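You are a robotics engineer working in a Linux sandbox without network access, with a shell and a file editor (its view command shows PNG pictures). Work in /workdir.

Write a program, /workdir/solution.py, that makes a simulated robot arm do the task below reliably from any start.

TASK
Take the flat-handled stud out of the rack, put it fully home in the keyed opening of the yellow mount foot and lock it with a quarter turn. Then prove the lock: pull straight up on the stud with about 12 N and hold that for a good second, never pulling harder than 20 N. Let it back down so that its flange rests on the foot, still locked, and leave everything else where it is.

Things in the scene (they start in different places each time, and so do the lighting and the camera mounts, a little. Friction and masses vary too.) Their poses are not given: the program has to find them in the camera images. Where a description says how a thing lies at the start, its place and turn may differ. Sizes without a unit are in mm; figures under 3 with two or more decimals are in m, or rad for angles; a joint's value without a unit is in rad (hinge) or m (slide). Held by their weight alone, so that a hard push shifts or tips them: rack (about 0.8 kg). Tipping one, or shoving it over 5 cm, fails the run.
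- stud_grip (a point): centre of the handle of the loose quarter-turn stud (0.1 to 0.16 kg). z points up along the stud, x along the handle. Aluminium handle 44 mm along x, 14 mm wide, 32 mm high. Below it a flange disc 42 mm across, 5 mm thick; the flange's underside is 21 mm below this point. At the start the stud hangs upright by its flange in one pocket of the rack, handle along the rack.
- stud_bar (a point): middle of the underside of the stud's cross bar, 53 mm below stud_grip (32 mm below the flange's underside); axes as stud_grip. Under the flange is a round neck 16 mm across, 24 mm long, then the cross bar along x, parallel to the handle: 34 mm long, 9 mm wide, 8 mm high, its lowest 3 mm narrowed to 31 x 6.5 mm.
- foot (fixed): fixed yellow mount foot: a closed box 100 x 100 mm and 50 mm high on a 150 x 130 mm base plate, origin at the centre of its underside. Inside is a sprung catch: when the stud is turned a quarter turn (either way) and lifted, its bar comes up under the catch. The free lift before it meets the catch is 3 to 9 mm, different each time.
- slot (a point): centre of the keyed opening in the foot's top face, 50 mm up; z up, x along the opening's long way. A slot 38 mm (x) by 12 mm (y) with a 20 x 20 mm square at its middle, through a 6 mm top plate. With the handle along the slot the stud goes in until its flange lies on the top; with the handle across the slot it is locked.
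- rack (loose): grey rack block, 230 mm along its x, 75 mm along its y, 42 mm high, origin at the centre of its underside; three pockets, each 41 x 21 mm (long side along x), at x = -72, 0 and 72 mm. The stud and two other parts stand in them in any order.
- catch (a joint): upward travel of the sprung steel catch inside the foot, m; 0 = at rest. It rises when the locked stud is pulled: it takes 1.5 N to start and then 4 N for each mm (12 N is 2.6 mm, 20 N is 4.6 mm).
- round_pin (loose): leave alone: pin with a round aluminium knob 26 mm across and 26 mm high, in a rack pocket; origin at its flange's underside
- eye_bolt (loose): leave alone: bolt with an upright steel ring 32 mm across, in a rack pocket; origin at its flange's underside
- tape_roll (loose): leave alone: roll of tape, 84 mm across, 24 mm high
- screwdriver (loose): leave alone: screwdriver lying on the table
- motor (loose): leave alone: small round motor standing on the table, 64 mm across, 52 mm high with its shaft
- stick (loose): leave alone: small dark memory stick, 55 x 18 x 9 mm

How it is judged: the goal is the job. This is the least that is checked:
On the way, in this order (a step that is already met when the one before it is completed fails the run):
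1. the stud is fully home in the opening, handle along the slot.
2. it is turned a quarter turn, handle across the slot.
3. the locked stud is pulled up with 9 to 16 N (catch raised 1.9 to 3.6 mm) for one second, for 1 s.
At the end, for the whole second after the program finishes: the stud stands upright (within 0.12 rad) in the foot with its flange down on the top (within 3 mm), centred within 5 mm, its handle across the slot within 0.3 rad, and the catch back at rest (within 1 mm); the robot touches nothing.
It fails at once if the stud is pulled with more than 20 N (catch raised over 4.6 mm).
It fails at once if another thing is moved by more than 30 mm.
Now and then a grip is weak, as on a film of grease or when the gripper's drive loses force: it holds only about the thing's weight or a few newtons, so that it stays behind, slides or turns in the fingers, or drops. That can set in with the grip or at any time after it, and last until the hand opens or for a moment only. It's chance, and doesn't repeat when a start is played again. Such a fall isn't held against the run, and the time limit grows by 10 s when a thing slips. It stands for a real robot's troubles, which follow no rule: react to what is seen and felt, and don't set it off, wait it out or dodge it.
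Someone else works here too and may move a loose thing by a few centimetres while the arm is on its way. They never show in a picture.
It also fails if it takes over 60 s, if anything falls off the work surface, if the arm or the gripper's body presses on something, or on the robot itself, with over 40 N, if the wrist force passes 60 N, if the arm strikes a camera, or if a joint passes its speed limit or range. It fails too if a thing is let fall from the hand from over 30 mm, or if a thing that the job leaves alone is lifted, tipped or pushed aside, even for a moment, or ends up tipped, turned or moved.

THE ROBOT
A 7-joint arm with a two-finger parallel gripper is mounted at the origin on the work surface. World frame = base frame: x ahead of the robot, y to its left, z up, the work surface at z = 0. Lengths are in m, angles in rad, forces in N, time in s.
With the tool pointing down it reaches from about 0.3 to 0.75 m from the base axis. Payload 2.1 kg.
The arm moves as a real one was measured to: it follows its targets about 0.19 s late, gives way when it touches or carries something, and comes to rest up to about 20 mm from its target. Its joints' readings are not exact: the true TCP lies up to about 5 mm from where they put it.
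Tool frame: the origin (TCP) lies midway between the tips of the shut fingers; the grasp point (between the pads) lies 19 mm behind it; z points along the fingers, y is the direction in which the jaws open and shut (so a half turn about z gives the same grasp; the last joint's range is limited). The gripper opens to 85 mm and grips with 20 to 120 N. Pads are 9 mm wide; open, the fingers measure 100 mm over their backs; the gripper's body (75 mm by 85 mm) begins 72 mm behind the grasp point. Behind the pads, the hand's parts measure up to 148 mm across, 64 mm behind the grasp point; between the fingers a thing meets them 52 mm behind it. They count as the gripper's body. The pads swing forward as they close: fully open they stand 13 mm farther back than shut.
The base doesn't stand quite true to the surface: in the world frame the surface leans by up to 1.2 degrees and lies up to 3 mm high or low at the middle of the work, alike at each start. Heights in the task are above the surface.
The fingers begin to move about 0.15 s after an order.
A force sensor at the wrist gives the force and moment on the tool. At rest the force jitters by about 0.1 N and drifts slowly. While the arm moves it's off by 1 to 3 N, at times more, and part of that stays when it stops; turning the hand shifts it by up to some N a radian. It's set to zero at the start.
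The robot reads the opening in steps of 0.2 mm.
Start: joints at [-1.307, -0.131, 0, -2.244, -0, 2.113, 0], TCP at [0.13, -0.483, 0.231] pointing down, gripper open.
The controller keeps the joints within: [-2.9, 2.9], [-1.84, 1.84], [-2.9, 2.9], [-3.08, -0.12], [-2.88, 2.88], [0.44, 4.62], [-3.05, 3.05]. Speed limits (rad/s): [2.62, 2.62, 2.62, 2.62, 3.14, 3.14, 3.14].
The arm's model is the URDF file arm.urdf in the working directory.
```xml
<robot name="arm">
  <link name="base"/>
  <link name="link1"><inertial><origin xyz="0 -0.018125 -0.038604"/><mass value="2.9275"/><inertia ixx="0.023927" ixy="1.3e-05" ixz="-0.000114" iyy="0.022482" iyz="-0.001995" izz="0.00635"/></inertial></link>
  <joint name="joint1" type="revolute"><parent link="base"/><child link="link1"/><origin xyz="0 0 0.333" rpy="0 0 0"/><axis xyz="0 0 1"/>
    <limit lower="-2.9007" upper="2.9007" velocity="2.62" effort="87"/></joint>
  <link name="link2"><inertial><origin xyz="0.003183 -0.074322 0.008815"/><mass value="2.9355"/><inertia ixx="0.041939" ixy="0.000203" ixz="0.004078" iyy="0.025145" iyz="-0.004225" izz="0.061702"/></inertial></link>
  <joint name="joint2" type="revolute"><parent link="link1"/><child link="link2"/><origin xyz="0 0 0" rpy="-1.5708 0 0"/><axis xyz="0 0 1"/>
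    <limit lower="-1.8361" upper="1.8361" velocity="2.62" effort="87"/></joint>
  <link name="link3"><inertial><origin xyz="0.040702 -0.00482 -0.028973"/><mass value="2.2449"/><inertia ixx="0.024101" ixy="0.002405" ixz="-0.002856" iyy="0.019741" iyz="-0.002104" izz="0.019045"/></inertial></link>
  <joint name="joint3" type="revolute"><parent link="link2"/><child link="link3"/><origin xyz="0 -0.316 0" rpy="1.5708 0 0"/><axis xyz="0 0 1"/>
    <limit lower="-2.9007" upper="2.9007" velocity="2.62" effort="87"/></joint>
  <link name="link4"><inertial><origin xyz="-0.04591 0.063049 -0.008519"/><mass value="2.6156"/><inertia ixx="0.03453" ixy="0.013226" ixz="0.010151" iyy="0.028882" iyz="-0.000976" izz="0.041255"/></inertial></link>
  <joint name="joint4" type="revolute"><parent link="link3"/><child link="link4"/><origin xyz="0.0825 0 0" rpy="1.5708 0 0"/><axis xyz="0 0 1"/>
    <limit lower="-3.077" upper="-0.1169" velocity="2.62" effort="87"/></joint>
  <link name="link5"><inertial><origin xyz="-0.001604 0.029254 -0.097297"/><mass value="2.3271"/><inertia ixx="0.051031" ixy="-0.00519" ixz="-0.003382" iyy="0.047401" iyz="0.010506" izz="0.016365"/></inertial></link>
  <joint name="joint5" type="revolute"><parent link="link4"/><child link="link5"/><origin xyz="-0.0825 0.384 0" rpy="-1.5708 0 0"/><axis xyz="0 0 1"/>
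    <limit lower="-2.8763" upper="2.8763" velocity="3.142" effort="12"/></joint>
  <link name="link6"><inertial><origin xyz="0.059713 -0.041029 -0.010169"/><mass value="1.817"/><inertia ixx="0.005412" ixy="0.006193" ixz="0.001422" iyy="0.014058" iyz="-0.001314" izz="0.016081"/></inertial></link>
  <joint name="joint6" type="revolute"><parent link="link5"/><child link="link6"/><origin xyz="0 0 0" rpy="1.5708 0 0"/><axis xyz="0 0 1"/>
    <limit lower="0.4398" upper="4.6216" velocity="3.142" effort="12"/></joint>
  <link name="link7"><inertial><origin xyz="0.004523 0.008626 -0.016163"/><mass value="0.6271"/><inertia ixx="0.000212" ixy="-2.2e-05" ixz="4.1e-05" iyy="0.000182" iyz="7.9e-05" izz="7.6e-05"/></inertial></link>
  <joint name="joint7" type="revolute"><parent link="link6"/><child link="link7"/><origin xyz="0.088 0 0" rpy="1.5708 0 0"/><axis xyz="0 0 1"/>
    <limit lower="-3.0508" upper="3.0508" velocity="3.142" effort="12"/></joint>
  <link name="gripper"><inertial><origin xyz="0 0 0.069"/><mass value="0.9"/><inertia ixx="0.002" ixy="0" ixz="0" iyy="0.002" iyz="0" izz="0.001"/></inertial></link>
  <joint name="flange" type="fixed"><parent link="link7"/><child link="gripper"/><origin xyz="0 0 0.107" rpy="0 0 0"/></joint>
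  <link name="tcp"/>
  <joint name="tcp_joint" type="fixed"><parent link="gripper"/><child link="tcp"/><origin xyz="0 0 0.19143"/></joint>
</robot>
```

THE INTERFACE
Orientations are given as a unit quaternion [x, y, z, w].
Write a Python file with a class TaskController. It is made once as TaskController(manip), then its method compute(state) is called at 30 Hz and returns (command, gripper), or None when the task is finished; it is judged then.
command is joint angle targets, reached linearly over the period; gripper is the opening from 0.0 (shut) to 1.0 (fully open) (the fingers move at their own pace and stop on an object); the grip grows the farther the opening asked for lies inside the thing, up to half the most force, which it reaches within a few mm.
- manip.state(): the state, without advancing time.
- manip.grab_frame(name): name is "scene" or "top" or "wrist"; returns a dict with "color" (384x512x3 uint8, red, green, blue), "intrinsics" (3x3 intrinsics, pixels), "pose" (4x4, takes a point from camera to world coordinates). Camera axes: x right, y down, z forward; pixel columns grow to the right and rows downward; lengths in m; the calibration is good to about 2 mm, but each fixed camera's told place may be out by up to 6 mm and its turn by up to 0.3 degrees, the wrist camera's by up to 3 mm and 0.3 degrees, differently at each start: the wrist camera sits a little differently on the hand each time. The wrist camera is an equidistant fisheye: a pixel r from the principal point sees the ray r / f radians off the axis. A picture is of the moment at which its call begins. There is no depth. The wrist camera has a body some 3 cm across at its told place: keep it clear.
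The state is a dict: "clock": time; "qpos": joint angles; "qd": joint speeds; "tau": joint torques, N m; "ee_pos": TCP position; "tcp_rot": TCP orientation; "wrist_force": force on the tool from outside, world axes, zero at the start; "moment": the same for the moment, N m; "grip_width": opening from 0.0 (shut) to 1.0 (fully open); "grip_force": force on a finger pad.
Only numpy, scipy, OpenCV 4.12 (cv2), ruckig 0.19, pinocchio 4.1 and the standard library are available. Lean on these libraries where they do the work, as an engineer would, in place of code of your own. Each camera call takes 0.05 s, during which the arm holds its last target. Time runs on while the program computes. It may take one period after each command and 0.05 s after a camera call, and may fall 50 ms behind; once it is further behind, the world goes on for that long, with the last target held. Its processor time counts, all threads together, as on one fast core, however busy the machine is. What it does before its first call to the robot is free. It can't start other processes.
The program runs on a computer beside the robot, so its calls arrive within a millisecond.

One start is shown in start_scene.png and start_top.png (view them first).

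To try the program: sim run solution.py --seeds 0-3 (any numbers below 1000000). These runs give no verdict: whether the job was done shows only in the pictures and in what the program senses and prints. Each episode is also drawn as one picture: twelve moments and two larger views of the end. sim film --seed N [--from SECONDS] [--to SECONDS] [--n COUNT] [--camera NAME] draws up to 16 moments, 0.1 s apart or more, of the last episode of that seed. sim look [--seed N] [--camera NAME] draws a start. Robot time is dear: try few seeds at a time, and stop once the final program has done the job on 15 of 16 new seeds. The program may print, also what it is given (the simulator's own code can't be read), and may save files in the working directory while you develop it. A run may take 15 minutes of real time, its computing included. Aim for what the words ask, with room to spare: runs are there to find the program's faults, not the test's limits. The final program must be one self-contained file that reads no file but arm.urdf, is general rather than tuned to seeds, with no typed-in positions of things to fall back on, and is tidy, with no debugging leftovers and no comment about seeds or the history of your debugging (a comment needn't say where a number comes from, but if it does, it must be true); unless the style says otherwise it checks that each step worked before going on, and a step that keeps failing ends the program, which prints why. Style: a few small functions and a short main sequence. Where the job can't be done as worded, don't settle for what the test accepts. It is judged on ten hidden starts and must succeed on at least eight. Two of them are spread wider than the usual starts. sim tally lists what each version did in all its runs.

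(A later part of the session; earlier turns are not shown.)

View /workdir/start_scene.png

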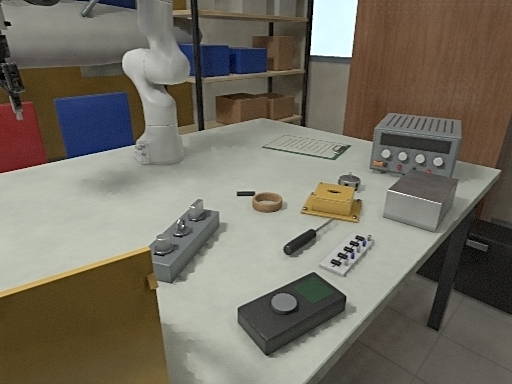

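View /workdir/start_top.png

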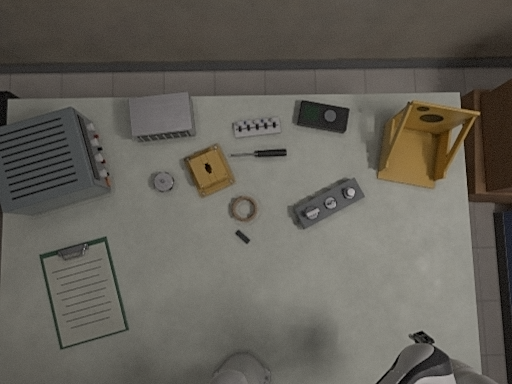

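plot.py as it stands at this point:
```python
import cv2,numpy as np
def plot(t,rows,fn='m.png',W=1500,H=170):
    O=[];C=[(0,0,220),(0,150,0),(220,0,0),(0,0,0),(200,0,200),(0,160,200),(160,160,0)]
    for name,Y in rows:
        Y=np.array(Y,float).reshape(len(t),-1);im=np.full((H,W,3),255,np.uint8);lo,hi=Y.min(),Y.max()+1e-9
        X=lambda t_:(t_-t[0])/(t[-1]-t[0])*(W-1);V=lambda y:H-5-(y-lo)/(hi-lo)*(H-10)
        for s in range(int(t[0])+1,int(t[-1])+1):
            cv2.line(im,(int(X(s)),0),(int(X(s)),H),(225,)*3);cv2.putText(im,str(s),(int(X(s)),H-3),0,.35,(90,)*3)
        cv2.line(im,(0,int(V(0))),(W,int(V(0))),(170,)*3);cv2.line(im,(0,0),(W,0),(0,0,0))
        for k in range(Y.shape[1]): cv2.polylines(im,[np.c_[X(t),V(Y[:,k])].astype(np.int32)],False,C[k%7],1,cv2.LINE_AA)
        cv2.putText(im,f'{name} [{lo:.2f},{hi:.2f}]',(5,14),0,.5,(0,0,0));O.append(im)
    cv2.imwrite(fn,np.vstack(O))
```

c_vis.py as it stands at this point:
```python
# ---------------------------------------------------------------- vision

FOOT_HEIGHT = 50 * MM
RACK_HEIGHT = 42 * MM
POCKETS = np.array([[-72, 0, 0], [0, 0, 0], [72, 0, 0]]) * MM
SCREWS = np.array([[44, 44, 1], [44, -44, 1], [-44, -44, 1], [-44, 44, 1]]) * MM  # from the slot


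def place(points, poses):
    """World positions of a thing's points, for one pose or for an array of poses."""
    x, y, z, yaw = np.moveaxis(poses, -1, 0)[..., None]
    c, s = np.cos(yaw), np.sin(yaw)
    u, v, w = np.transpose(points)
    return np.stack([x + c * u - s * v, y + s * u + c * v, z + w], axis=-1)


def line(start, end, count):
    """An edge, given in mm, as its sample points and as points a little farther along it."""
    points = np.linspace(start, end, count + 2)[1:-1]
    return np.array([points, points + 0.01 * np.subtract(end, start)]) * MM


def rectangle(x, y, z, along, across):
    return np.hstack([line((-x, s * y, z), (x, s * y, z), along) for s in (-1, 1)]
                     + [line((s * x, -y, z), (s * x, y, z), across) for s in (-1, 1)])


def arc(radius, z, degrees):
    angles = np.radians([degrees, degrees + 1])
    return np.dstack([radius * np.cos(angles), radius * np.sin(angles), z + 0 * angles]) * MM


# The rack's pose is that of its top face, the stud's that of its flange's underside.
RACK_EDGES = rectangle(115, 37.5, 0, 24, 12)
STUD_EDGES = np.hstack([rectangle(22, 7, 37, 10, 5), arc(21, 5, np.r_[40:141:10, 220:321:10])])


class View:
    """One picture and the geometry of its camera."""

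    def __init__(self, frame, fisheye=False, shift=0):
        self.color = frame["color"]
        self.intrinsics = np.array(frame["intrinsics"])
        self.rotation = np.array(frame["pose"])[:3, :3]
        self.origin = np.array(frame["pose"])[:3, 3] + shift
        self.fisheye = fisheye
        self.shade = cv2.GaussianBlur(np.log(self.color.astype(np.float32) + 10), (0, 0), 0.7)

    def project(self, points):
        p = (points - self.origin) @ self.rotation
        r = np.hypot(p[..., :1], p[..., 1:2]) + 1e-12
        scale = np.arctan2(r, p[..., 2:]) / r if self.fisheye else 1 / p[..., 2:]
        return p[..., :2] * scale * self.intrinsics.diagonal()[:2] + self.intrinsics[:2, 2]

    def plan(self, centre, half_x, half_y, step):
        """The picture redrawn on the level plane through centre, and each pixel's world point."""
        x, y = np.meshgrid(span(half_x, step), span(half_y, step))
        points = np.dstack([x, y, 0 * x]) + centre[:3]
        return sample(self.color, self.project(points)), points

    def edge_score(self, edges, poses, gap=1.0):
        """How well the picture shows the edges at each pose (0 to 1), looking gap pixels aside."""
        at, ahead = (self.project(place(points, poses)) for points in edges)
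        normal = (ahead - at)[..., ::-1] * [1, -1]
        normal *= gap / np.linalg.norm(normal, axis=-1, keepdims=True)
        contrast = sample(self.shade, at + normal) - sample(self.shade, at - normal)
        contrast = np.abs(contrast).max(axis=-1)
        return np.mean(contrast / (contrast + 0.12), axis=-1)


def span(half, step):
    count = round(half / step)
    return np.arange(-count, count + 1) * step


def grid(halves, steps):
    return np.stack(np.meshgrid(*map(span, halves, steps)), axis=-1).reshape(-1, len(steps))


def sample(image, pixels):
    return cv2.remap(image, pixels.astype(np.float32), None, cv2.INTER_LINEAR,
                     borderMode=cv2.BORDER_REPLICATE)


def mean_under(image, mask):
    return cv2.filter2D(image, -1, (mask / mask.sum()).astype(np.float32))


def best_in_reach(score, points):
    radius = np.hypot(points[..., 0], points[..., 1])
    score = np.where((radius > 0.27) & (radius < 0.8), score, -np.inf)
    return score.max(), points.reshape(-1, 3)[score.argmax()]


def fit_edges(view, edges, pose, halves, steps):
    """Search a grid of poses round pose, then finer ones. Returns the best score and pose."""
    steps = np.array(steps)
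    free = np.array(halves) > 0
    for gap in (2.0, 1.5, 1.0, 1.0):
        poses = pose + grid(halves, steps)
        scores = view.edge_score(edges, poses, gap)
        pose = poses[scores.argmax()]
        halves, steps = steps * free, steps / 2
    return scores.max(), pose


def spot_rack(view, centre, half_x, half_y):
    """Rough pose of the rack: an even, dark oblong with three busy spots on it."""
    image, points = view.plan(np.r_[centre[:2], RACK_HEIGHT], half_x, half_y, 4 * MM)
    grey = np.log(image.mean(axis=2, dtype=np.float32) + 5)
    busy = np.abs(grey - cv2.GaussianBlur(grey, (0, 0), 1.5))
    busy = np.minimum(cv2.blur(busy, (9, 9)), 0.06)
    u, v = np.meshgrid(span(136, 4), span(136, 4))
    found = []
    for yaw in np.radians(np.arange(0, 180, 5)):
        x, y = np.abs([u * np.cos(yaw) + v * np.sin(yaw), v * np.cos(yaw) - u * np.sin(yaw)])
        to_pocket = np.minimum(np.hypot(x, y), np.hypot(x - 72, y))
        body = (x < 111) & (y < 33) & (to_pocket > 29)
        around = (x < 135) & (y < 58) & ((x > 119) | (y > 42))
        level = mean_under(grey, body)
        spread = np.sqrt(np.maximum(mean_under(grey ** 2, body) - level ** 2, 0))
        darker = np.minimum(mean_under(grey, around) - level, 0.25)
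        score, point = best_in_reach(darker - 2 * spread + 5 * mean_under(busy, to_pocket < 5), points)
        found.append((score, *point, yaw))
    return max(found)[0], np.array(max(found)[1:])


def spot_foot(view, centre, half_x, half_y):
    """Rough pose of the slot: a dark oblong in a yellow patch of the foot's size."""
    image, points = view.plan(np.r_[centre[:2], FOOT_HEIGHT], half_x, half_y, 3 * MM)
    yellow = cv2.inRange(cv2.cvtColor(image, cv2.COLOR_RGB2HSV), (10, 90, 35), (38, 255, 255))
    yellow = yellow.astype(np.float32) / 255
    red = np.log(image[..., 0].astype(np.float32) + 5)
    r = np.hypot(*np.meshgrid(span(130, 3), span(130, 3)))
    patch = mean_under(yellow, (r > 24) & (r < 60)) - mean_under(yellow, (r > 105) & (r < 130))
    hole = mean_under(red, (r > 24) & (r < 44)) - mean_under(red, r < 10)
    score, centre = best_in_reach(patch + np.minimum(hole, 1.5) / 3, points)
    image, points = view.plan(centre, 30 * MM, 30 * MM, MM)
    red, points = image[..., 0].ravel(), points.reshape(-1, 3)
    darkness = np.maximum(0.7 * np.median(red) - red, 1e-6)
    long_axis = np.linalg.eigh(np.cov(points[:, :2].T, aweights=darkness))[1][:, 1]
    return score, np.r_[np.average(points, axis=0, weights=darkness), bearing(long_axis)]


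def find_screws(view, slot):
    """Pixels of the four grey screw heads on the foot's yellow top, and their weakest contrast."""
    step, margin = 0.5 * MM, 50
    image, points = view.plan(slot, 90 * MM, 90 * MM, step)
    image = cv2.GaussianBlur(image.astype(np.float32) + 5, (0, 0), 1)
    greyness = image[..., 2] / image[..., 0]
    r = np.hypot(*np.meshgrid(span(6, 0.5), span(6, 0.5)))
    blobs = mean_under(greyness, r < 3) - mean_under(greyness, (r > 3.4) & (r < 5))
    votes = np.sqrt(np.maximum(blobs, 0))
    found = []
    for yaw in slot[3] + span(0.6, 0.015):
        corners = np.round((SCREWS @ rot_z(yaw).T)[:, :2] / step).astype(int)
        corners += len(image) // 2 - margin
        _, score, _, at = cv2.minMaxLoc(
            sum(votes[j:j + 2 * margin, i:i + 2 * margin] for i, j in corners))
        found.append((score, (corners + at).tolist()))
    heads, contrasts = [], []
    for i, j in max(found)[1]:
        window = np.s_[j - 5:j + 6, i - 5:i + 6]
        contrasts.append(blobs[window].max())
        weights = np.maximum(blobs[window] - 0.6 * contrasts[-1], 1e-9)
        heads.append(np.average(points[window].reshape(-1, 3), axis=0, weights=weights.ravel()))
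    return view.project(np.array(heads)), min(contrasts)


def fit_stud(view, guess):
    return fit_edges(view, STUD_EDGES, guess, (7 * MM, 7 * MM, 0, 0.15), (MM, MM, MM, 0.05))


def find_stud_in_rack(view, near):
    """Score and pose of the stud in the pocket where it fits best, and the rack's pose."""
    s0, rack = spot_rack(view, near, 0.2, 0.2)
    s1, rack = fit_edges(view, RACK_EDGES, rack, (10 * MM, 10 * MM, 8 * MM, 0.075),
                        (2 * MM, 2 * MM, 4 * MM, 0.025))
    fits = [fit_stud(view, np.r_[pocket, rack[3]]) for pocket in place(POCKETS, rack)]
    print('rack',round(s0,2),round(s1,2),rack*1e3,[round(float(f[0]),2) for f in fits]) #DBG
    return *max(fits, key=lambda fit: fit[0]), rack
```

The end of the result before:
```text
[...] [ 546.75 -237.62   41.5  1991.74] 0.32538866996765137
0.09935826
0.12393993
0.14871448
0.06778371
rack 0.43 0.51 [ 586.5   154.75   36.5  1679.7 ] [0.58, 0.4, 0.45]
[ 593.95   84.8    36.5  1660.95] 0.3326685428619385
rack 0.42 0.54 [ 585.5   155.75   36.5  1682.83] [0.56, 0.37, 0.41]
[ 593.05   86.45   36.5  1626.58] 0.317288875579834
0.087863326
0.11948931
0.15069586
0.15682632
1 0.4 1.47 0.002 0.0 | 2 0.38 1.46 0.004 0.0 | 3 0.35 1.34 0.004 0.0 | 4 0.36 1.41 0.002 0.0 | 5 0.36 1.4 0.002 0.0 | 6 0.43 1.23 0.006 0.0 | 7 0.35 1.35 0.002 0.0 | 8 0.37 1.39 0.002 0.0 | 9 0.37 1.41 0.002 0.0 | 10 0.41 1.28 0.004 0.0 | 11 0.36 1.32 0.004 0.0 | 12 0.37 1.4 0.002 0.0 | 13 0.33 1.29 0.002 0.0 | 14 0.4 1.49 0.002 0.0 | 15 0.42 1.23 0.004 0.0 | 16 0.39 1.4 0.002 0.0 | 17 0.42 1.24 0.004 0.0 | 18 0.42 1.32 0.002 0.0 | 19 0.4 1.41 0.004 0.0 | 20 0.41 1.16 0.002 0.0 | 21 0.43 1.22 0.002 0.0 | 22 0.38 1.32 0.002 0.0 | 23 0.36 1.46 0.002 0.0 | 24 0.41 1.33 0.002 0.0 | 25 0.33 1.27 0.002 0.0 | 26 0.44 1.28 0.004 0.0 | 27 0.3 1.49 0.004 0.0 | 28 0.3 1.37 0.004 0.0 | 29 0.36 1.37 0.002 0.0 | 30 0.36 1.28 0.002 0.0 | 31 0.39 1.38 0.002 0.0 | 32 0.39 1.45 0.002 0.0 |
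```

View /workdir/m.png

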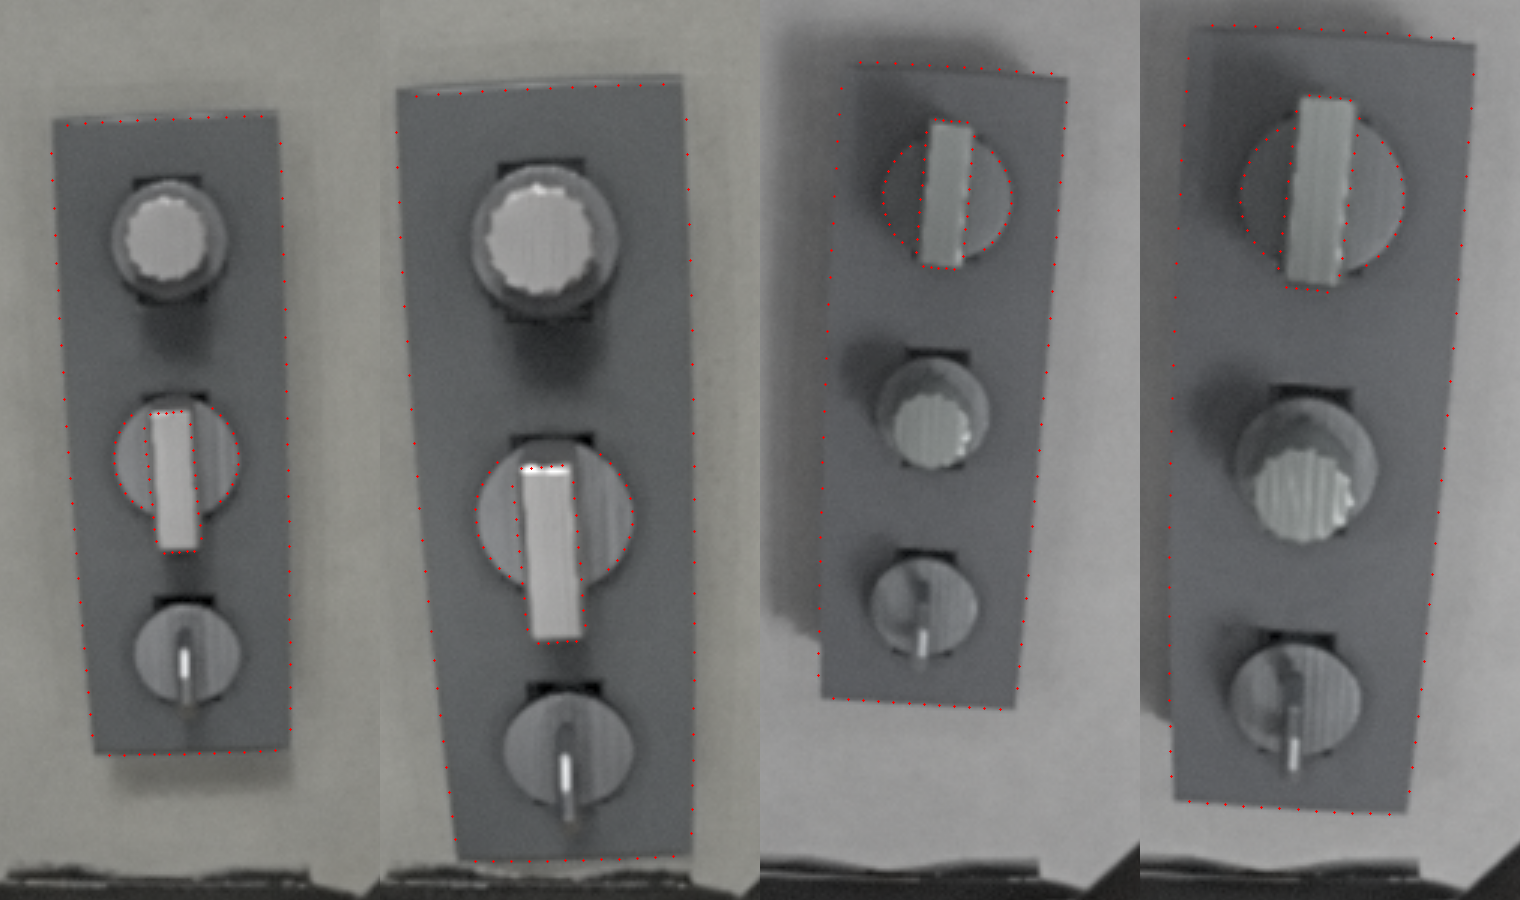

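```bash
cd /workdir; cat > d_task.py <<'E'
# ---------------------------------------------------------------- task

TRAVEL_HEIGHT = 0.16
GRIP_HEIGHT = 13 * MM    # fingertips above the flange's underside
BAR_DEPTH = 32 * MM      # the bar's underside below the flange's
HANDLE_WIDTH = 14 * MM
OPEN = 50 * MM
PROOF_FORCE = 12.0
TRIES = 4


class Robot(Arm):
    """The arm with its gripper and cameras."""

    def __init__(self, manip):
        super().__init__(manip)
        self.manip = manip
        self.camera_shift = np.zeros(3)

    @property
    def width(self):
        return self.state["grip_width"] * 85 * MM

    def holds_handle(self):
        return abs(self.width - HANDLE_WIDTH) < 3 * MM

    def look(self):
        shift = rot_z(self.pose[3]) @ self.camera_shift
        return View(self.manip.grab_frame("wrist"), fisheye=True, shift=shift)

    def look_from(self, goal, speed=0.45):
        yield from self.move(goal, speed)
        yield from self.settle()
        return self.look()

    def set_fingers(self, opening):
        """Open or shut the fingers and wait until they have stopped."""
        self.opening = opening
        yield from self.hold(0.3)
        for _ in range(15):
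            before = self.width
            yield from self.hold(0.1)
            if abs(self.width - before) < 0.3 * MM:
                return

    def lower_to_contact(self, height, speed, zero):
        """Go down to height at most. Returns whether something was met on the way."""
        arrived = yield from self.move(at_height(self.goal, height), speed,
                                       stop=lambda: self.force() - zero > 3.5)
        return not arrived


def at_height(pose, z):
    return np.r_[pose[:2], z, pose[3]]


def facing_out(pose):
    """The same pose, give or take a half turn, with its x axis pointing away from the base."""
    return np.r_[pose[:3], bearing(pose) + wrap(pose[3] - bearing(pose), np.pi)]


def quarter_turn(slot):
    """The locking turn that keeps the last joint nearer the middle of its range."""
    return YAW * np.copysign(np.pi / 2, bearing(slot) - slot[3])


def tool_pose(stud, in_hand):
    """Where the tool must be for the stud, held at in_hand, to have the given pose."""
    return np.r_[stud[:3] - rot_z(stud[3]) @ in_hand, stud[3]]


def survey_foot(robot):
    """Locate the slot. Seeing it at two turns of the hand also gives the camera's place on it."""
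    for _ in range(TRIES):
        score, slot = spot_foot(View(robot.manip.grab_frame("top")), (0.4, 0), 0.45, 0.65)
        if score < 0.7:
            continue
        slot = facing_out(slot)
        yield from robot.move(at_height(slot, TRAVEL_HEIGHT))
        sightings = []
        for turn in (0, quarter_turn(slot)):
            view = yield from robot.look_from(slot + turn + 55 * MM * UP)
            pixels, contrast = find_screws(view, slot)
            print('screws',contrast) #DBG
            sightings.append((view, rot_z(robot.pose[3]), pixels))

        def misfit(x):
            return np.ravel([view.project(place(SCREWS, x[:4]) - hand[:, :2] @ x[4:]) - pixels
                             for view, hand, pixels in sightings])

        fit = least_squares(misfit, np.r_[slot, 0, 0], x_scale=MM, loss="soft_l1", f_scale=0.5)
        print('foot',fit.x*1e3,np.abs(fit.fun).max()) #DBG
        if np.abs(fit.fun).max() < 3:
            robot.camera_shift[:2] += fit.x[4:]
            return fit.x[:4]
    raise Failure("cannot locate the foot's opening")


def grasp(robot, stud):
    """Shut the fingers on the handle of the standing stud. Returns its place in the hand, or None."""
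    robot.opening = OPEN
    for height in (50 * MM, GRIP_HEIGHT):
        zero = robot.force(4)
        if not (yield from robot.move(stud + height * UP, 0.3 if height > GRIP_HEIGHT else 0.06,
                                      stop=lambda: robot.force() - zero > 7)):
            return None
        yield from robot.settle()
        score, stud = fit_stud(robot.look(), stud)
        print('stud',round(score,2),stud*1e3,(robot.pose-stud)*1e3) #DBG
        if score < 0.45:
            return None
    yield from robot.set_fingers(0)
    print('grip',robot.width,robot.state['grip_force'],robot.state['clock']) #DBG
    if not robot.holds_handle():
        return None
    return (stud - robot.pose)[:3] @ rot_z(robot.pose[3]) * [1, 0, 1]


def take_from_rack(robot, rack):
    for _ in range(TRIES):
        yield from robot.move(at_height(robot.goal, TRAVEL_HEIGHT))
        view = yield from robot.look_from(at_height(facing_out(rack), TRAVEL_HEIGHT))
        score, stud, rack = find_stud_in_rack(view, rack)
        stud[3] = robot.goal[3] + wrap(stud[3] - robot.goal[3], np.pi)
        in_hand = yield from grasp(robot, stud)
        if in_hand is not None:
            robot.load = 1.3
            yield from robot.move(robot.goal + 42 * MM * UP, 0.06)
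            robot.look() #DBG
            yield from robot.look_from(at_height(robot.goal, TRAVEL_HEIGHT))
            if robot.holds_handle():
                return in_hand
        robot.load = 0
        yield from robot.set_fingers(85 * MM)
    raise Failure("cannot take the stud from the rack")


def insert(robot, slot, in_hand):
    home = tool_pose(slot, in_hand)
    yield from robot.move(at_height(home, TRAVEL_HEIGHT))
    for _ in range(TRIES):
        view = yield from robot.look_from(home + (BAR_DEPTH + 10 * MM) * UP)
        if not robot.holds_handle():
            raise Failure("dropped")
        zero = robot.force(4)
        yield from robot.lower_to_contact(home[2] - 12 * MM, 0.022, zero)
        print('insert',(robot.pose-home)*1e3,robot.state['clock']) #DBG
        if robot.pose[2] < home[2] + 8 * MM:
            return
    raise Failure("the stud does not go into the opening")


def prove(robot):
    rest = robot.pose[2]
    yield from robot.move(at_height(robot.goal, rest + 1.8 * MM))
    yield from robot.hold(0.5)
    zero = robot.force(6)
    print('zero',zero,(robot.pose[2]-rest)*1e3) #DBG
    free = yield from robot.move(at_height(robot.goal, rest + 16 * MM), 0.008, stop=lambda: robot.force() - zero > 3)
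    met = robot.pose[2]
    pull, held = 2.0, 0
    for _ in range(0 if free else 180):
        force = robot.force() - zero
        pull += np.clip(2 * (PROOF_FORCE - force), -20, 8) * DT
        held = held + DT if abs(force - PROOF_FORCE) < 1.5 else 0
        if held > 1.5 or robot.pose[2] > met + 5 * MM:
            break
        yield from robot.step(robot.goal, pull)
    print('pull',free,held,pull,robot.force(20)-zero,(met-rest)*1e3,(robot.pose[2]-met)*1e3,robot.state['clock']) #DBG
    if held > 1.5:
        for p in np.linspace(pull, 0, 12):
            yield from robot.step(robot.goal, p)
    yield from robot.lower_to_contact(rest - 8 * MM, 0.015, zero)
    print('down',(robot.pose[2]-rest)*1e3) #DBG
    robot.load = 0
    yield from robot.set_fingers(OPEN)
    return held > 1.5


def job(robot):
    _, rack = spot_rack(View(robot.manip.grab_frame("top")), (0.4, 0), 0.45, 0.65)
    slot = yield from survey_foot(robot)
    in_hand = yield from take_from_rack(robot, rack)
    yield from insert(robot, slot, in_hand)
    locked = slot + quarter_turn(slot)
    yield from robot.look_from(at_height(tool_pose(locked, in_hand), robot.goal[2]))
    for _ in range(TRIES):
        if (yield from prove(robot)):
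            break
        yield from robot.move(locked + GRIP_HEIGHT * UP)
        yield from robot.set_fingers(0)
    yield from robot.move(robot.goal + 45 * MM * UP, 0.1)
    yield from robot.settle()
    score, stud = fit_stud(robot.look(), locked)
    print('end',score,(stud-locked)*1e3) #DBG


class TaskController:
    def __init__(self, manip):
        self.steps = job(Robot(manip))
        self.started = False

    def compute(self, state):
        try:
            command = self.steps.send(state if self.started else None)
            self.started = True
            return command
        except StopIteration:
            return None
        except Failure as failure:
            print(f"Stopped: {failure}.")
            return None
E
cat > z_dev.py <<'E'

import pickle,os,hashlib
np.set_printoptions(precision=1,suppress=True,linewidth=170)
_TC=TaskController
class _M:
    def __init__(s,m): s.m=m;s.F=[];s.st=m.state()
    def state(s): return s.m.state()
    def grab_frame(s,n):
        import sys
        f=s.m.grab_frame(n);fr=sys._getframe(1);names=[]
        while fr: names.append(fr.f_code.co_name);fr=fr.f_back
        s.F.append((n,names[:5],s.st,f,s.r.camera_shift.copy()));return f
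class TaskController(_TC):
    def __init__(s,m):
        s.M=_M(m);super().__init__(s.M);s.L=[];s.M.r=s.r=s.steps.gi_frame.f_locals['robot']
    def compute(s,st):
        s.M.st=st;c=None
        try: c=super().compute(st)
        finally:
            if c is None or (st['clock']>59 and len(s.L)%150==0):
                fn='d/r_%s.pkl'%hashlib.md5(np.array(s.M.F[0][3]['pose']).tobytes()).hexdigest()[:4];pickle.dump((s.L,s.M.F),open(fn,'wb'));print(fn)
        if c is not None: s.L.append(dict(st,goal=s.r.goal,cmd=c[0],q=s.r.path[-1]))
        return c
E
cat > mk.sh <<'E'
cat a_head.py b_arm.py c_vis.py d_task.py z_dev.py > dev.py
cat a_head.py b_arm.py c_vis.py d_task.py | grep -v '#DBG' > solution.py
E
cat > pl.py <<'E'
from plot import *;import pickle,sys
L,F=pickle.load(open(f'd/r_{sys.argv[1]}.pkl','rb'));t0=float(sys.argv[2]) if sys.argv[2:] else 0;t1=float(sys.argv[3]) if sys.argv[3:] else 99
L=[l for l in L if t1>l['clock']>t0];g=lambda k:np.array([l[k] for l in L]);t=g('clock')
plot(t,[('z',np.minimum(g('ee_pos')[:,2]*1e3,170)),('err',np.clip((g('ee_pos')-.7*np.roll(g('goal'),3,0)[:,:3]-.3*np.roll(g('goal'),4,0)[:,:3])*1e3,-5,5)),('qerr',np.clip((g('qpos')-.7*np.roll(g('q'),3,0)-.3*np.roll(g('q'),4,0))*1e3,-15,15)),('Fxy',g('wrist_force')[:,:2]),('Fz',g('wrist_force')[:,2]),('M',g('moment')),('w,gf',np.c_[g('grip_width')*85,g('grip_force')])])
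I=[cv2.putText(f[3]['color'][60:340,110:390,::-1].copy(),'%.1f'%f[2]['clock'],(3,14),0,.5,(0,0,255)) for f in F if f[0]=='wrist'];I+=[I[0]*0]*(-len(I)%5)
cv2.imwrite('f.png',np.vstack([np.hstack(I[k:k+5]) for k in range(0,len(I),5)]))
E
sh mk.sh; sim run dev.py --seeds 0-1
```

```text
seed 0: ran (49.05 s, 0.72 s of it while the program computed)
  peaks (forces smoothed over 0.04 s; joint_speed as a share of its limit): {'wrist_N': 31.76, 'joint_speed': 0.49}
  printed:
    screws 0.127159
    screws 0.10515416
    foot [ 506.2  182.7   45.7 -480.6   -1.2   -0.6] 0.7874010556049598
    rack 0.39 0.6 [ 547.2 -239.5   41.5 1954.2] [0.43, 0.67, 0.42]
    stud 0.64 [  545.8  -235.9    41.5 -1131.1] [ 0.5 -1.4 50.1 -9.8]
    stud 0.63 [  545.9  -235.3    41.5 -1131.1] [-0.2 -1.8 12.6 -1.9]
    grip 0.01142125292740047 61.09910572646186 13.0333
    insert [ 0.6 -0.1 -1.6 -0.7] 20.3167
    zero -1.7552008556849534 1.7568128691037717
    pull True 0 2.0 -7.510254365294029 4.239935589376575 0.0 24.9667
    down -0.08018200624340666
    zero -0.7707083675734875 1.3421432622495455
    pull True 0 2.0 -0.39086137548509015 15.427077392017887 0.0 30.7
    down -6.469400589059142
    zero -1.495554792835723 -0.3210990010688308
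    pull True 0 2.0 -7.378370332762186 4.054993810732571 0.0 36.8
    down -0.8562129924994527
    zero -1.6501125597320154 1.5644203237865917
    pull True 0 2.0 -7.511758140800325 4.692415228649105 0.0 42.4
    down -0.1494281022826477
    end 0.6288802 [  0.    1.1   0.  -25. ]
    d/r_1d8b.pkl
seed 1: ran (47.9 s, 0.7 s of it while the program computed)
  peaks (forces smoothed over 0.04 s; joint_speed as a share of its limit): {'wrist_N': 26.54, 'joint_speed': 0.49}
  printed:
    screws 0.122494936
    screws 0.10215616
    foot [ 542.2 -235.9   51.1  450.1   -0.7    2.2] 1.1451092403143548
    rack 0.43 0.52 [ 584.   154.2   36.5 1682.8] [0.56, 0.37, 0.43]
    stud 0.52 [ 589.9   84.6   36.5 1720.3] [  1.6  -0.1  49.9 -51. ]
    stud 0.53 [ 589.9   85.    36.5 1682.8] [ 0.2 -0.7 12.4 38.4]
    grip 0.011573536299765808 61.00528045251849 12.55
    insert [ 0.5 -0.1 -3.1  0.9] 19.7
    zero -1.3223668445150898 2.3051285983162195
    pull True 0 2.0 -5.504043677799289 6.388292834886497 0.0 24.35
    down -0.002932785887324596
    zero -1.1746953444653006 0.9615818570330864
    pull True 0 2.0 -4.481584094551799 7.440592014834727 0.0 30.1167
    down -0.11212744546543196
    zero -1.1360061618383421 1.0288839266289207
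    pull True 0 2.0 -4.42352427235882 7.5170833497465175 0.0 35.6833
    down -0.09731873972182448
    zero -1.1327467869572407 0.622177754010661
    pull True 0 2.0 -4.69094196046812 7.467957760455196 0.0 41.2833
    down -0.14993472153877752
    end 0.58476037 [  -1.5   -0.9    0.  -100. ]
    d/r_1719.pkl
seed 0 drawn, picture: /workdir/pics/film_5_0.png
seed 1 drawn, picture: /workdir/pics/film_5_1.png
2 run
```

```bash
cd /workdir; python3 pl.py 1d8b 9 34
```

View /workdir/m.png

View /workdir/f.png

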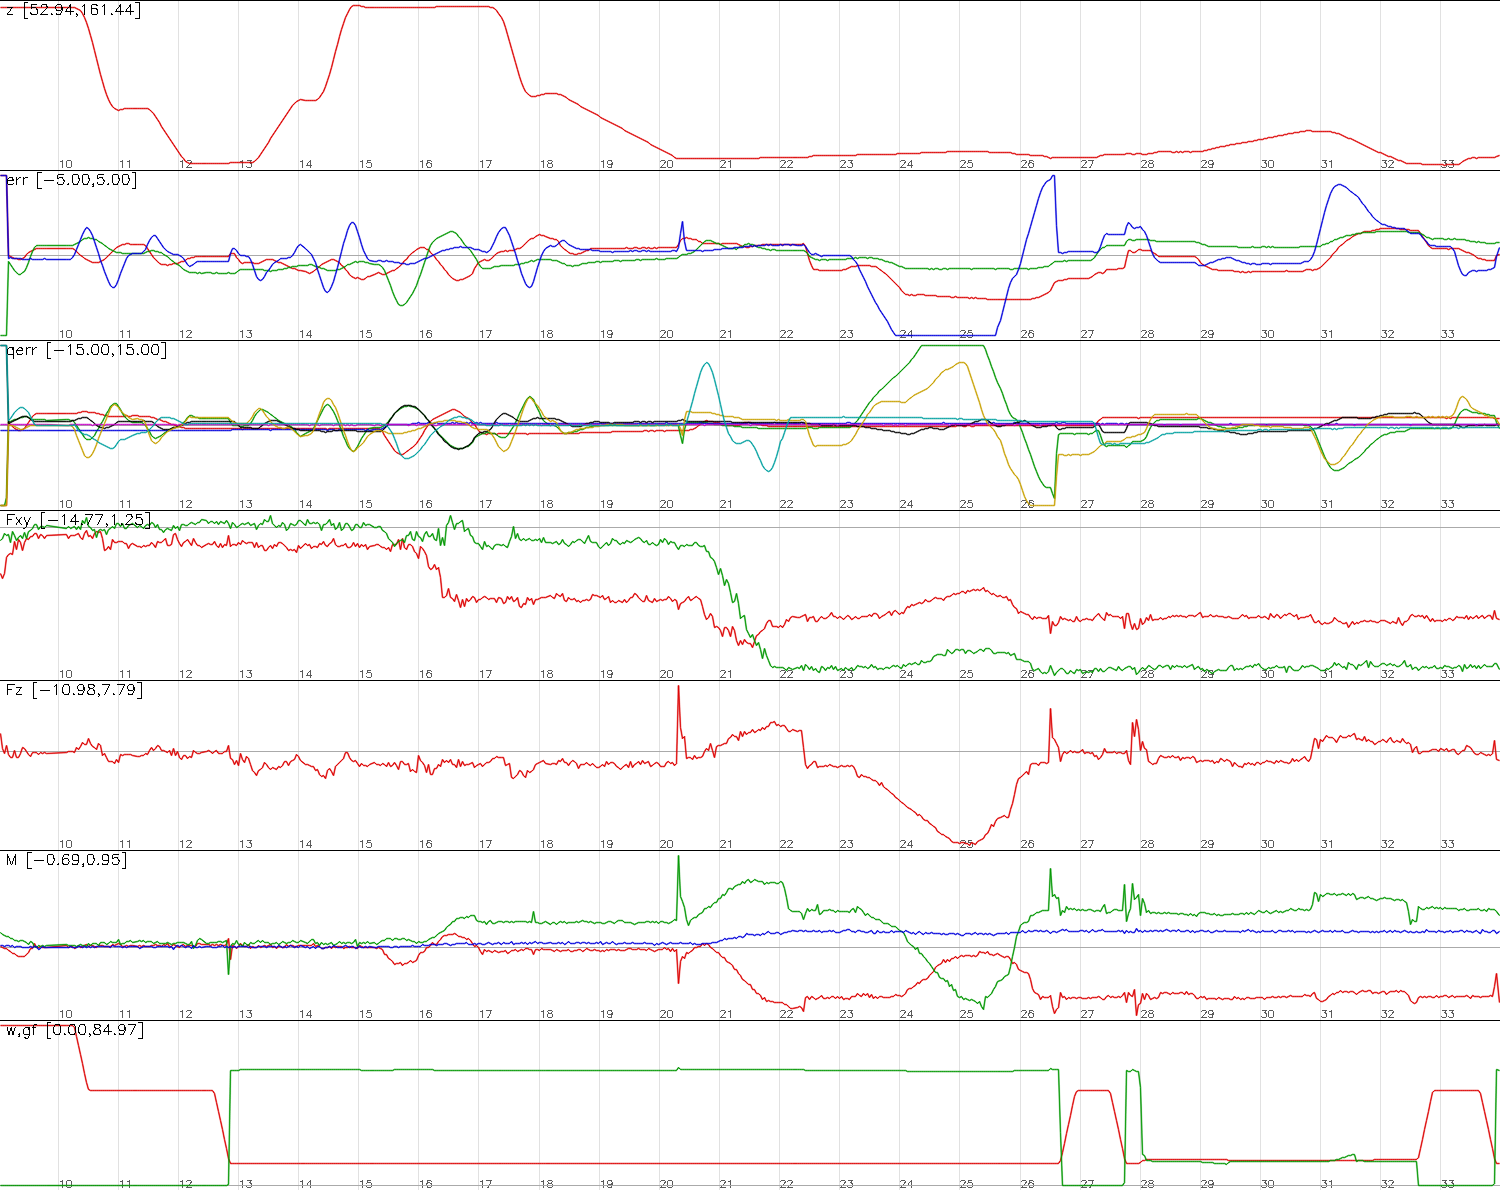

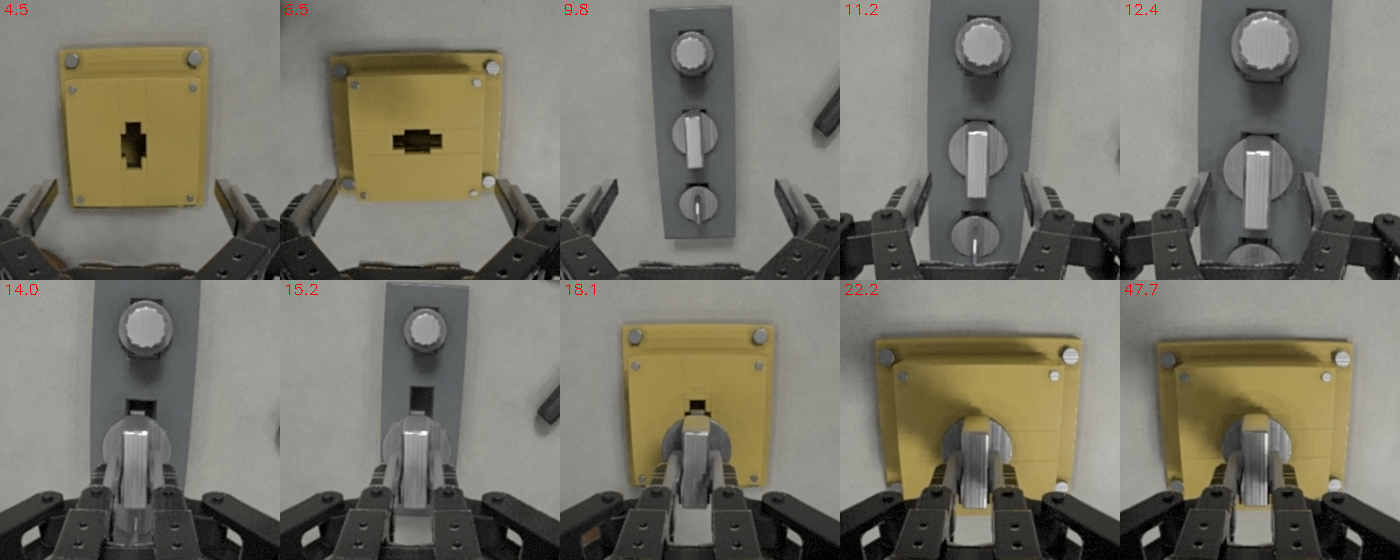

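```bash
cd /workdir; python3 - <<'E'
s=open('d_task.py').read()
a=s.index("    def lower_to_contact");b=s.index("def at_height")
s=s[:a]+'''    def feel_to(self, goal, speed, limit, zero=None):
        """Move to goal. Stops and returns False if the vertical force changes by over limit."""
        zero = self.force(5) if zero is None else zero
        sign = np.sign(self.goal[2] - goal[2])
        return (yield from self.move(goal, speed, lambda: sign * (self.force() - zero) > limit))

    def release(self):
        self.load = 0.0
        yield from self.set_fingers(OPEN)


'''+s[b:]
s=s.replace("abs(self.width - HANDLE_WIDTH) < 3 * MM","9 * MM < self.width < 16 * MM").replace("HANDLE_WIDTH = 14 * MM\n","CLEAR_HEIGHT = 50 * MM   # fingertips clear above the handle\nSTUD_WEIGHT = 1.3\n")
a=s.index("def grasp(");b=s.index("class TaskController")
s=s[:a]+'''def grasp(robot, stud, heights=(CLEAR_HEIGHT, GRIP_HEIGHT)):
    """Grip the standing stud, looking again at each height. Returns its place in the hand or None."""
    robot.opening = OPEN
    for height in heights:
        if not (yield from robot.feel_to(stud + height * UP, 0.3 if height > GRIP_HEIGHT else 0.05, 7)):
            return None
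        yield from robot.settle()
        score, stud = fit_stud(robot.look(), stud)
        print('stud',round(score,2),stud*1e3,(robot.pose-stud)*1e3) #DBG
        if score < STUD_SEEN:
            return None
    in_hand = (stud - robot.pose)[:3] @ rot_z(robot.pose[3]) * [1, 0, 1]  # the jaws centre it
    yield from robot.set_fingers(0)
    print('grip',np.array([robot.width*1e3,robot.state['grip_force'],robot.state['clock']]),in_hand*1e3) #DBG
    if not robot.holds_handle():
        return None
    robot.load = STUD_WEIGHT
    return in_hand


def take_from_rack(robot, rack):
    """Lift the stud out of its pocket. Returns its place in the hand."""
    for _ in range(TRIES):
        yield from robot.move(at_height(robot.goal, TRAVEL_HEIGHT))
        robot.opening = 85 * MM
        view = yield from robot.look_from(at_height(facing_out(rack), TRAVEL_HEIGHT))
        score, stud, rack = find_stud_in_rack(view, rack)
        if score < STUD_SEEN:
            continue
        stud[3] = robot.goal[3] + wrap(stud[3] - robot.goal[3], np.pi)
        in_hand = yield from grasp(robot, stud)
        if in_hand is not None:
            start = robot.goal
            if not (yield from robot.feel_to(start + (BAR_DEPTH + 4 * MM) * UP, 0.07, 5)):
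                yield from robot.feel_to(start, 0.03, 10)
            elif robot.holds_handle():
                return in_hand
        print("The stud did not come out of the rack; trying again.")
        yield from robot.release()
    raise Failure("the stud is not in the rack, or cannot be taken from it")


def insert(robot, slot, in_hand):
    """Carry the stud to the foot and lower it home. Returns False if it slipped in the hand."""
    yield from robot.move(at_height(robot.goal, TRAVEL_HEIGHT))
    if not robot.holds_handle():
        return False
    yield from robot.move(at_height(tool_pose(slot, in_hand), TRAVEL_HEIGHT))
    yield from robot.hold(0.15)
    slide = measure_slide(robot.look(), robot.pose, in_hand)
    for nudge in NUDGES:
        if not robot.holds_handle():
            return False
        home = tool_pose(slot, in_hand + nudge) + slide * UP
        yield from robot.feel_to(home + (BAR_DEPTH + 8 * MM) * UP, 0.2, 6)
        yield from robot.settle()
        robot.look() #DBG
        yield from robot.feel_to(home - 8 * MM * UP, 0.02, 3.5)
        gap = robot.pose[2] - home[2]
        print('insert',round(slide*1e3,1),(robot.pose-home)*1e3,robot.state['clock']) #DBG
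        if gap < 8 * MM:
            return robot.holds_handle() and max(abs(gap), abs(slide)) < 5 * MM
        yield from robot.move(robot.goal + 4 * MM * UP)
        slide = measure_slide(robot.look(), robot.pose, in_hand)
    raise Failure("the stud does not go into the opening")


def inspect(robot, stud):
    """Let go, draw back and tell whether the stud stands at the given pose."""
    yield from robot.release()
    above = stud + CLEAR_HEIGHT * UP
    if not (yield from robot.feel_to(at_height(robot.goal, max(above[2], robot.goal[2])), 0.08, 6)):
        raise Failure("the open hand is caught on something")
    score, seen = fit_stud((yield from robot.look_from(above)), stud)
    print('inspect',round(score,2),(seen-stud)*1e3) #DBG
    return score > STUD_SEEN and np.linalg.norm((seen - stud)[:2]) < 4.5 * MM


def regrip(robot, stud):
    """Take a fresh hold of the stud standing in the foot. Returns its place in the hand."""
    for _ in range(TRIES):
        yield from robot.release()
        in_hand = yield from grasp(robot, stud, heights=[GRIP_HEIGHT])
        if in_hand is not None:
            return in_hand
    raise Failure("cannot take hold of the stud in the foot")


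def bring_home(robot, rack, slot):
    """Get the stud from the rack fully into the opening. Returns its place in the hand."""
    for _ in range(TRIES):
        in_hand = yield from take_from_rack(robot, rack)
        if (yield from insert(robot, slot, in_hand)):
            return in_hand
        print("The stud slipped; looking for it.")
        at_foot = np.linalg.norm((robot.pose - slot)[:2]) < 20 * MM
        if at_foot and (yield from inspect(robot, slot)):
            return (yield from regrip(robot, slot))
        robot.load = 0.0
    raise Failure("the stud keeps slipping on its way to the foot")


def lift_to_catch(robot):
    """Raise the locked stud until it meets the catch. Returns the force read while it hung free."""
    rest, hanging = robot.pose[2], []

    def met_catch():
        rise = robot.pose[2] - rest
        if rise > 0.5 * MM and (rise < 2.3 * MM or len(hanging) < 3):
            hanging.append(robot.force(1))
        return bool(hanging) and np.median(hanging[:12]) - robot.force() > 3

    if (yield from robot.move(at_height(robot.goal, rest + 17 * MM), 0.007, met_catch)):
        return None
    print('catch',np.array(hanging),round((robot.pose[2]-rest)*1e3,1)) #DBG
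    return np.median(hanging[:12])


def hold_pull(robot, zero):
    """Pull with the proof force for PROOF_TIME. Returns False if the grip gives way."""
    start, pull, peak, held = robot.pose[2], 0.0, 0.0, 0.0
    for _ in range(round(6 / DT)):
        force = zero - robot.force()
        peak = max(peak, force)
        held = held + DT if abs(force - PROOF_FORCE) < 1.5 else 0.0
        if force < peak - 4 or force > 16 or robot.pose[2] > start + 6 * MM:
            break
        if held > PROOF_TIME:
            print('pull',np.array([pull,peak,zero-robot.force(30),(robot.pose[2]-start)*1e3,robot.state['clock']])) #DBG
            for pull in np.linspace(pull, 0, 12):
                yield from robot.step(robot.goal, pull)
            return True
        pull += min(2.5 * (PROOF_FORCE - force), 10) * DT
        yield from robot.step(robot.goal, pull)
    print('pull FAIL',np.array([pull,peak,force,(robot.pose[2]-start)*1e3,robot.state['clock']])) #DBG
    return False


def lock_and_prove(robot, locked, in_hand):
    """Turn the stud across the slot, pull on it and let it back down."""
    for _ in range(TRIES):
        yield from robot.move(at_height(tool_pose(locked, in_hand), robot.goal[2]))
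        yield from robot.settle()
        rest, zero = robot.pose[2], None
        if robot.holds_handle() and abs(robot.pose[3] - locked[3]) < 0.1:
            zero = yield from lift_to_catch(robot)
        proved = zero is not None and (yield from hold_pull(robot, zero))
        if robot.holds_handle():
            yield from robot.feel_to(at_height(robot.goal, rest - 4 * MM), 0.012, 3, zero)
        print('down',round((robot.pose[2]-rest)*1e3,1)) #DBG
        if proved:
            return
        print("The pull did not hold; taking a fresh grip.")
        in_hand = yield from regrip(robot, locked)
    raise Failure("the lock does not hold the proof pull")


def job(robot):
    _, rack = spot_rack(View(robot.manip.grab_frame("top")), (0.4, 0), 0.45, 0.65)
    slot = yield from survey_foot(robot)
    locked = slot + quarter_turn(slot)
    in_hand = yield from bring_home(robot, rack, slot)
    yield from lock_and_prove(robot, locked, in_hand)
    if not (yield from inspect(robot, locked)):
        raise Failure("the stud is not seen standing locked in the foot")
    print("The stud is locked and proved.")


'''+s[b:]
s=s.replace("TRIES = 4\n","PROOF_TIME = 1.6\nSTUD_SEEN = 0.45         # least edge score\nTRIES = 4\nNUDGES = np.array([[0, 0, 0], [3, 0, 0], [-3, 0, 0], [0, 2.5, 0], [0, -2.5, 0], [6, 0, 0], [-6, 0, 0]]) * MM\n")
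open('d_task.py','w').write(s)
s=open('c_vis.py').read()
s=s.replace("\n\nclass View","HELD_EDGES = np.hstack([rectangle(22, 7, 37, 4, 6), arc(21, 5, np.r_[100:151:7, 211:261:7])])\n\n\nclass View",1).replace(")])\nHELD",")])\nHELD")
s+='''def measure_slide(view, tool, in_hand):
    """How far the stud has slid down between the fingers since it was gripped."""
    slides = np.arange(-8, 24, 0.5) * MM
    gripped = tool + np.r_[rot_z(tool[3]) @ in_hand, 0]
    return slides[view.edge_score(HELD_EDGES, gripped - np.outer(slides, UP), 1.5).argmax()]


'''
open('c_vis.py','w').write(s)
E
sh mk.sh; grep -n -B1 -A1 "^HELD" dev.py; sim run dev.py --seeds 2-5
```

```text
184-STUD_EDGES = np.hstack([rectangle(22, 7, 37, 10, 5), arc(21, 5, np.r_[40:141:10, 220:321:10])])
185:HELD_EDGES = np.hstack([rectangle(22, 7, 37, 4, 6), arc(21, 5, np.r_[100:151:7, 211:261:7])])
186-
seed 2: ran (32.3 s, 0.73 s of it while the program computed)
  peaks (forces smoothed over 0.04 s; joint_speed as a share of its limit): {'wrist_N': 13.26, 'joint_speed': 0.49}
  printed:
    screws 0.14631844
    screws 0.14776462
    foot [ 469.4   59.5   45.8 -409.2   -1.6   -0.6] 0.5905589559626492
    rack 0.37 0.6 [ 611.8 -263.5   40.5 1287.1] [0.61, 0.42, 0.43]
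    stud 0.62 [  591.   -328.6    40.5 -1798.2] [  0.8  -2.2  49.3 -73. ]
    stud 0.58 [  590.8  -328.7    40.5 -1798.2] [-0.5 -1.1 12.4 -0.6]
    grip [11.6 61.3 13.4] [ -1.2   0.  -12.4]
    insert 2.5 [ 0.5 -0.1 -4.5 -1. ] 21.9167
    catch [-1.  -1.3 -1.4 -0.9 -1.1 -1.3 -1.3 -1.3 -1.1 -1.2] 3.2
    pull [13.6 12.2 11.9  2.6 27.9]
    down -0.0
    inspect 0.68 [  0.9  -1.3   0.  -18.7]
    The stud is locked and proved.
    d/r_f0d3.pkl
seed 3: ran (14.81 s, 0.71 s of it while the program computed)
  peaks (forces smoothed over 0.04 s; joint_speed as a share of its limit): {'wrist_N': 40.33, 'joint_speed': 0.75}
  printed:
    screws 0.17426008
    screws 0.13526404
    foot [ 569.  -346.3   53.    81.4    0.6    0.1] 0.6350137595964043
    rack 0.28 0.51 [679.8 271.   29.5 -21.9] [0.39, 0.44, 0.47]
    stud 0.28 [ 764.6  261.3   29.5 -296.9] [ -6.9   4.4  47.7 186.3]
    The stud did not come out of the rack; trying again.
    Stopped: the arm cannot reach [ 0.8  0.3  0.1 -0.1].
    d/r_2a24.pkl
seed 4: ran (34.57 s, 0.7 s of it while the program computed)
  peaks (forces smoothed over 0.04 s; joint_speed as a share of its limit): {'wrist_N': 13.53, 'joint_speed': 0.7}
  printed:
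    screws 0.13758552
    screws 0.09199649
    foot [ 532.7  286.    42.4 -417.6    1.2   -0. ] 0.454610328911599
    rack 0.33 0.58 [ 557.  -276.5   38.5 1056.6] [0.38, 0.42, 0.58]
    stud 0.53 [ 592.7 -210.6   38.5 1087.8] [-0.3 -2.5 49.5 -2.1]
    stud 0.52 [ 592.4 -210.4   38.5 1094.1] [ 0.1 -1.4 12.6 -6.5]
    grip [11.6 61.2 13.2] [  1.2   0.  -12.6]
    insert 1.0 [ 1.4  1.1 -2.5 -0.2] 20.7167
    catch [-1.3 -1.4 -1.4 -1.8 -1.3 -1.2 -1.5 -1.6] 6.2
    pull [14.5 12.1 11.9  2.7 29.6]
    down 0.2
    inspect 0.57 [ -1.1  -1.2   0.  -18.8]
    The stud is locked and proved.
    d/r_d99f.pkl
seed 5: ran (35.99 s, 0.72 s of it while the program computed)
  peaks (forces smoothed over 0.04 s; joint_speed as a share of its limit): {'wrist_N': 6.13, 'joint_speed': 0.49}
  printed:
    screws 0.12426174
    screws 0.12640476
    foot [ 517.5 -304.5   50.  -217.6    2.7   -0.7] 0.5837695784987034
    rack 0.23 0.55 [ 545.5  261.3   51.5 1436.7] [0.37, 0.48, 0.5]
    stud 0.53 [ 552.6  335.9   51.5 1480.4] [ -1.2   0.9  49.3 -76.6]
    stud 0.48 [ 552.5  333.4   51.5 1436.7] [-0.3  3.4 12.4 46.4]
    grip [ 9.9 60.7 12.7] [ -3.4  -0.  -12.4]
    insert 23.0 [ 0.5  0.1 26.9  1.7] 18.6417
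    insert 23.5 [ 0.4 -0.  26.4 -0.2] 20.7083
    insert 7.5 [ 1.6 -2.7 42.2 -1.6] 23.5083
    insert 22.0 [-0.2  0.7 27.9 -0.2] 26.175
    insert 22.0 [ 0.  -1.2 28.  -0.8] 29.4417
    insert 23.5 [ 0.7  0.6 26.4  0.2] 31.8083
    insert 23.5 [-0.4 -1.1 26.5 -0.8] 34.275
    Stopped: the stud does not go into the opening.
    d/r_0dbc.pkl
seed 2 drawn, picture: /workdir/pics/film_9_2.png
seed 3 drawn, picture: /workdir/pics/film_9_3.png
seed 4 drawn, picture: /workdir/pics/film_9_4.png
seed 5 drawn, picture: /workdir/pics/film_9_5.png
4 run
```

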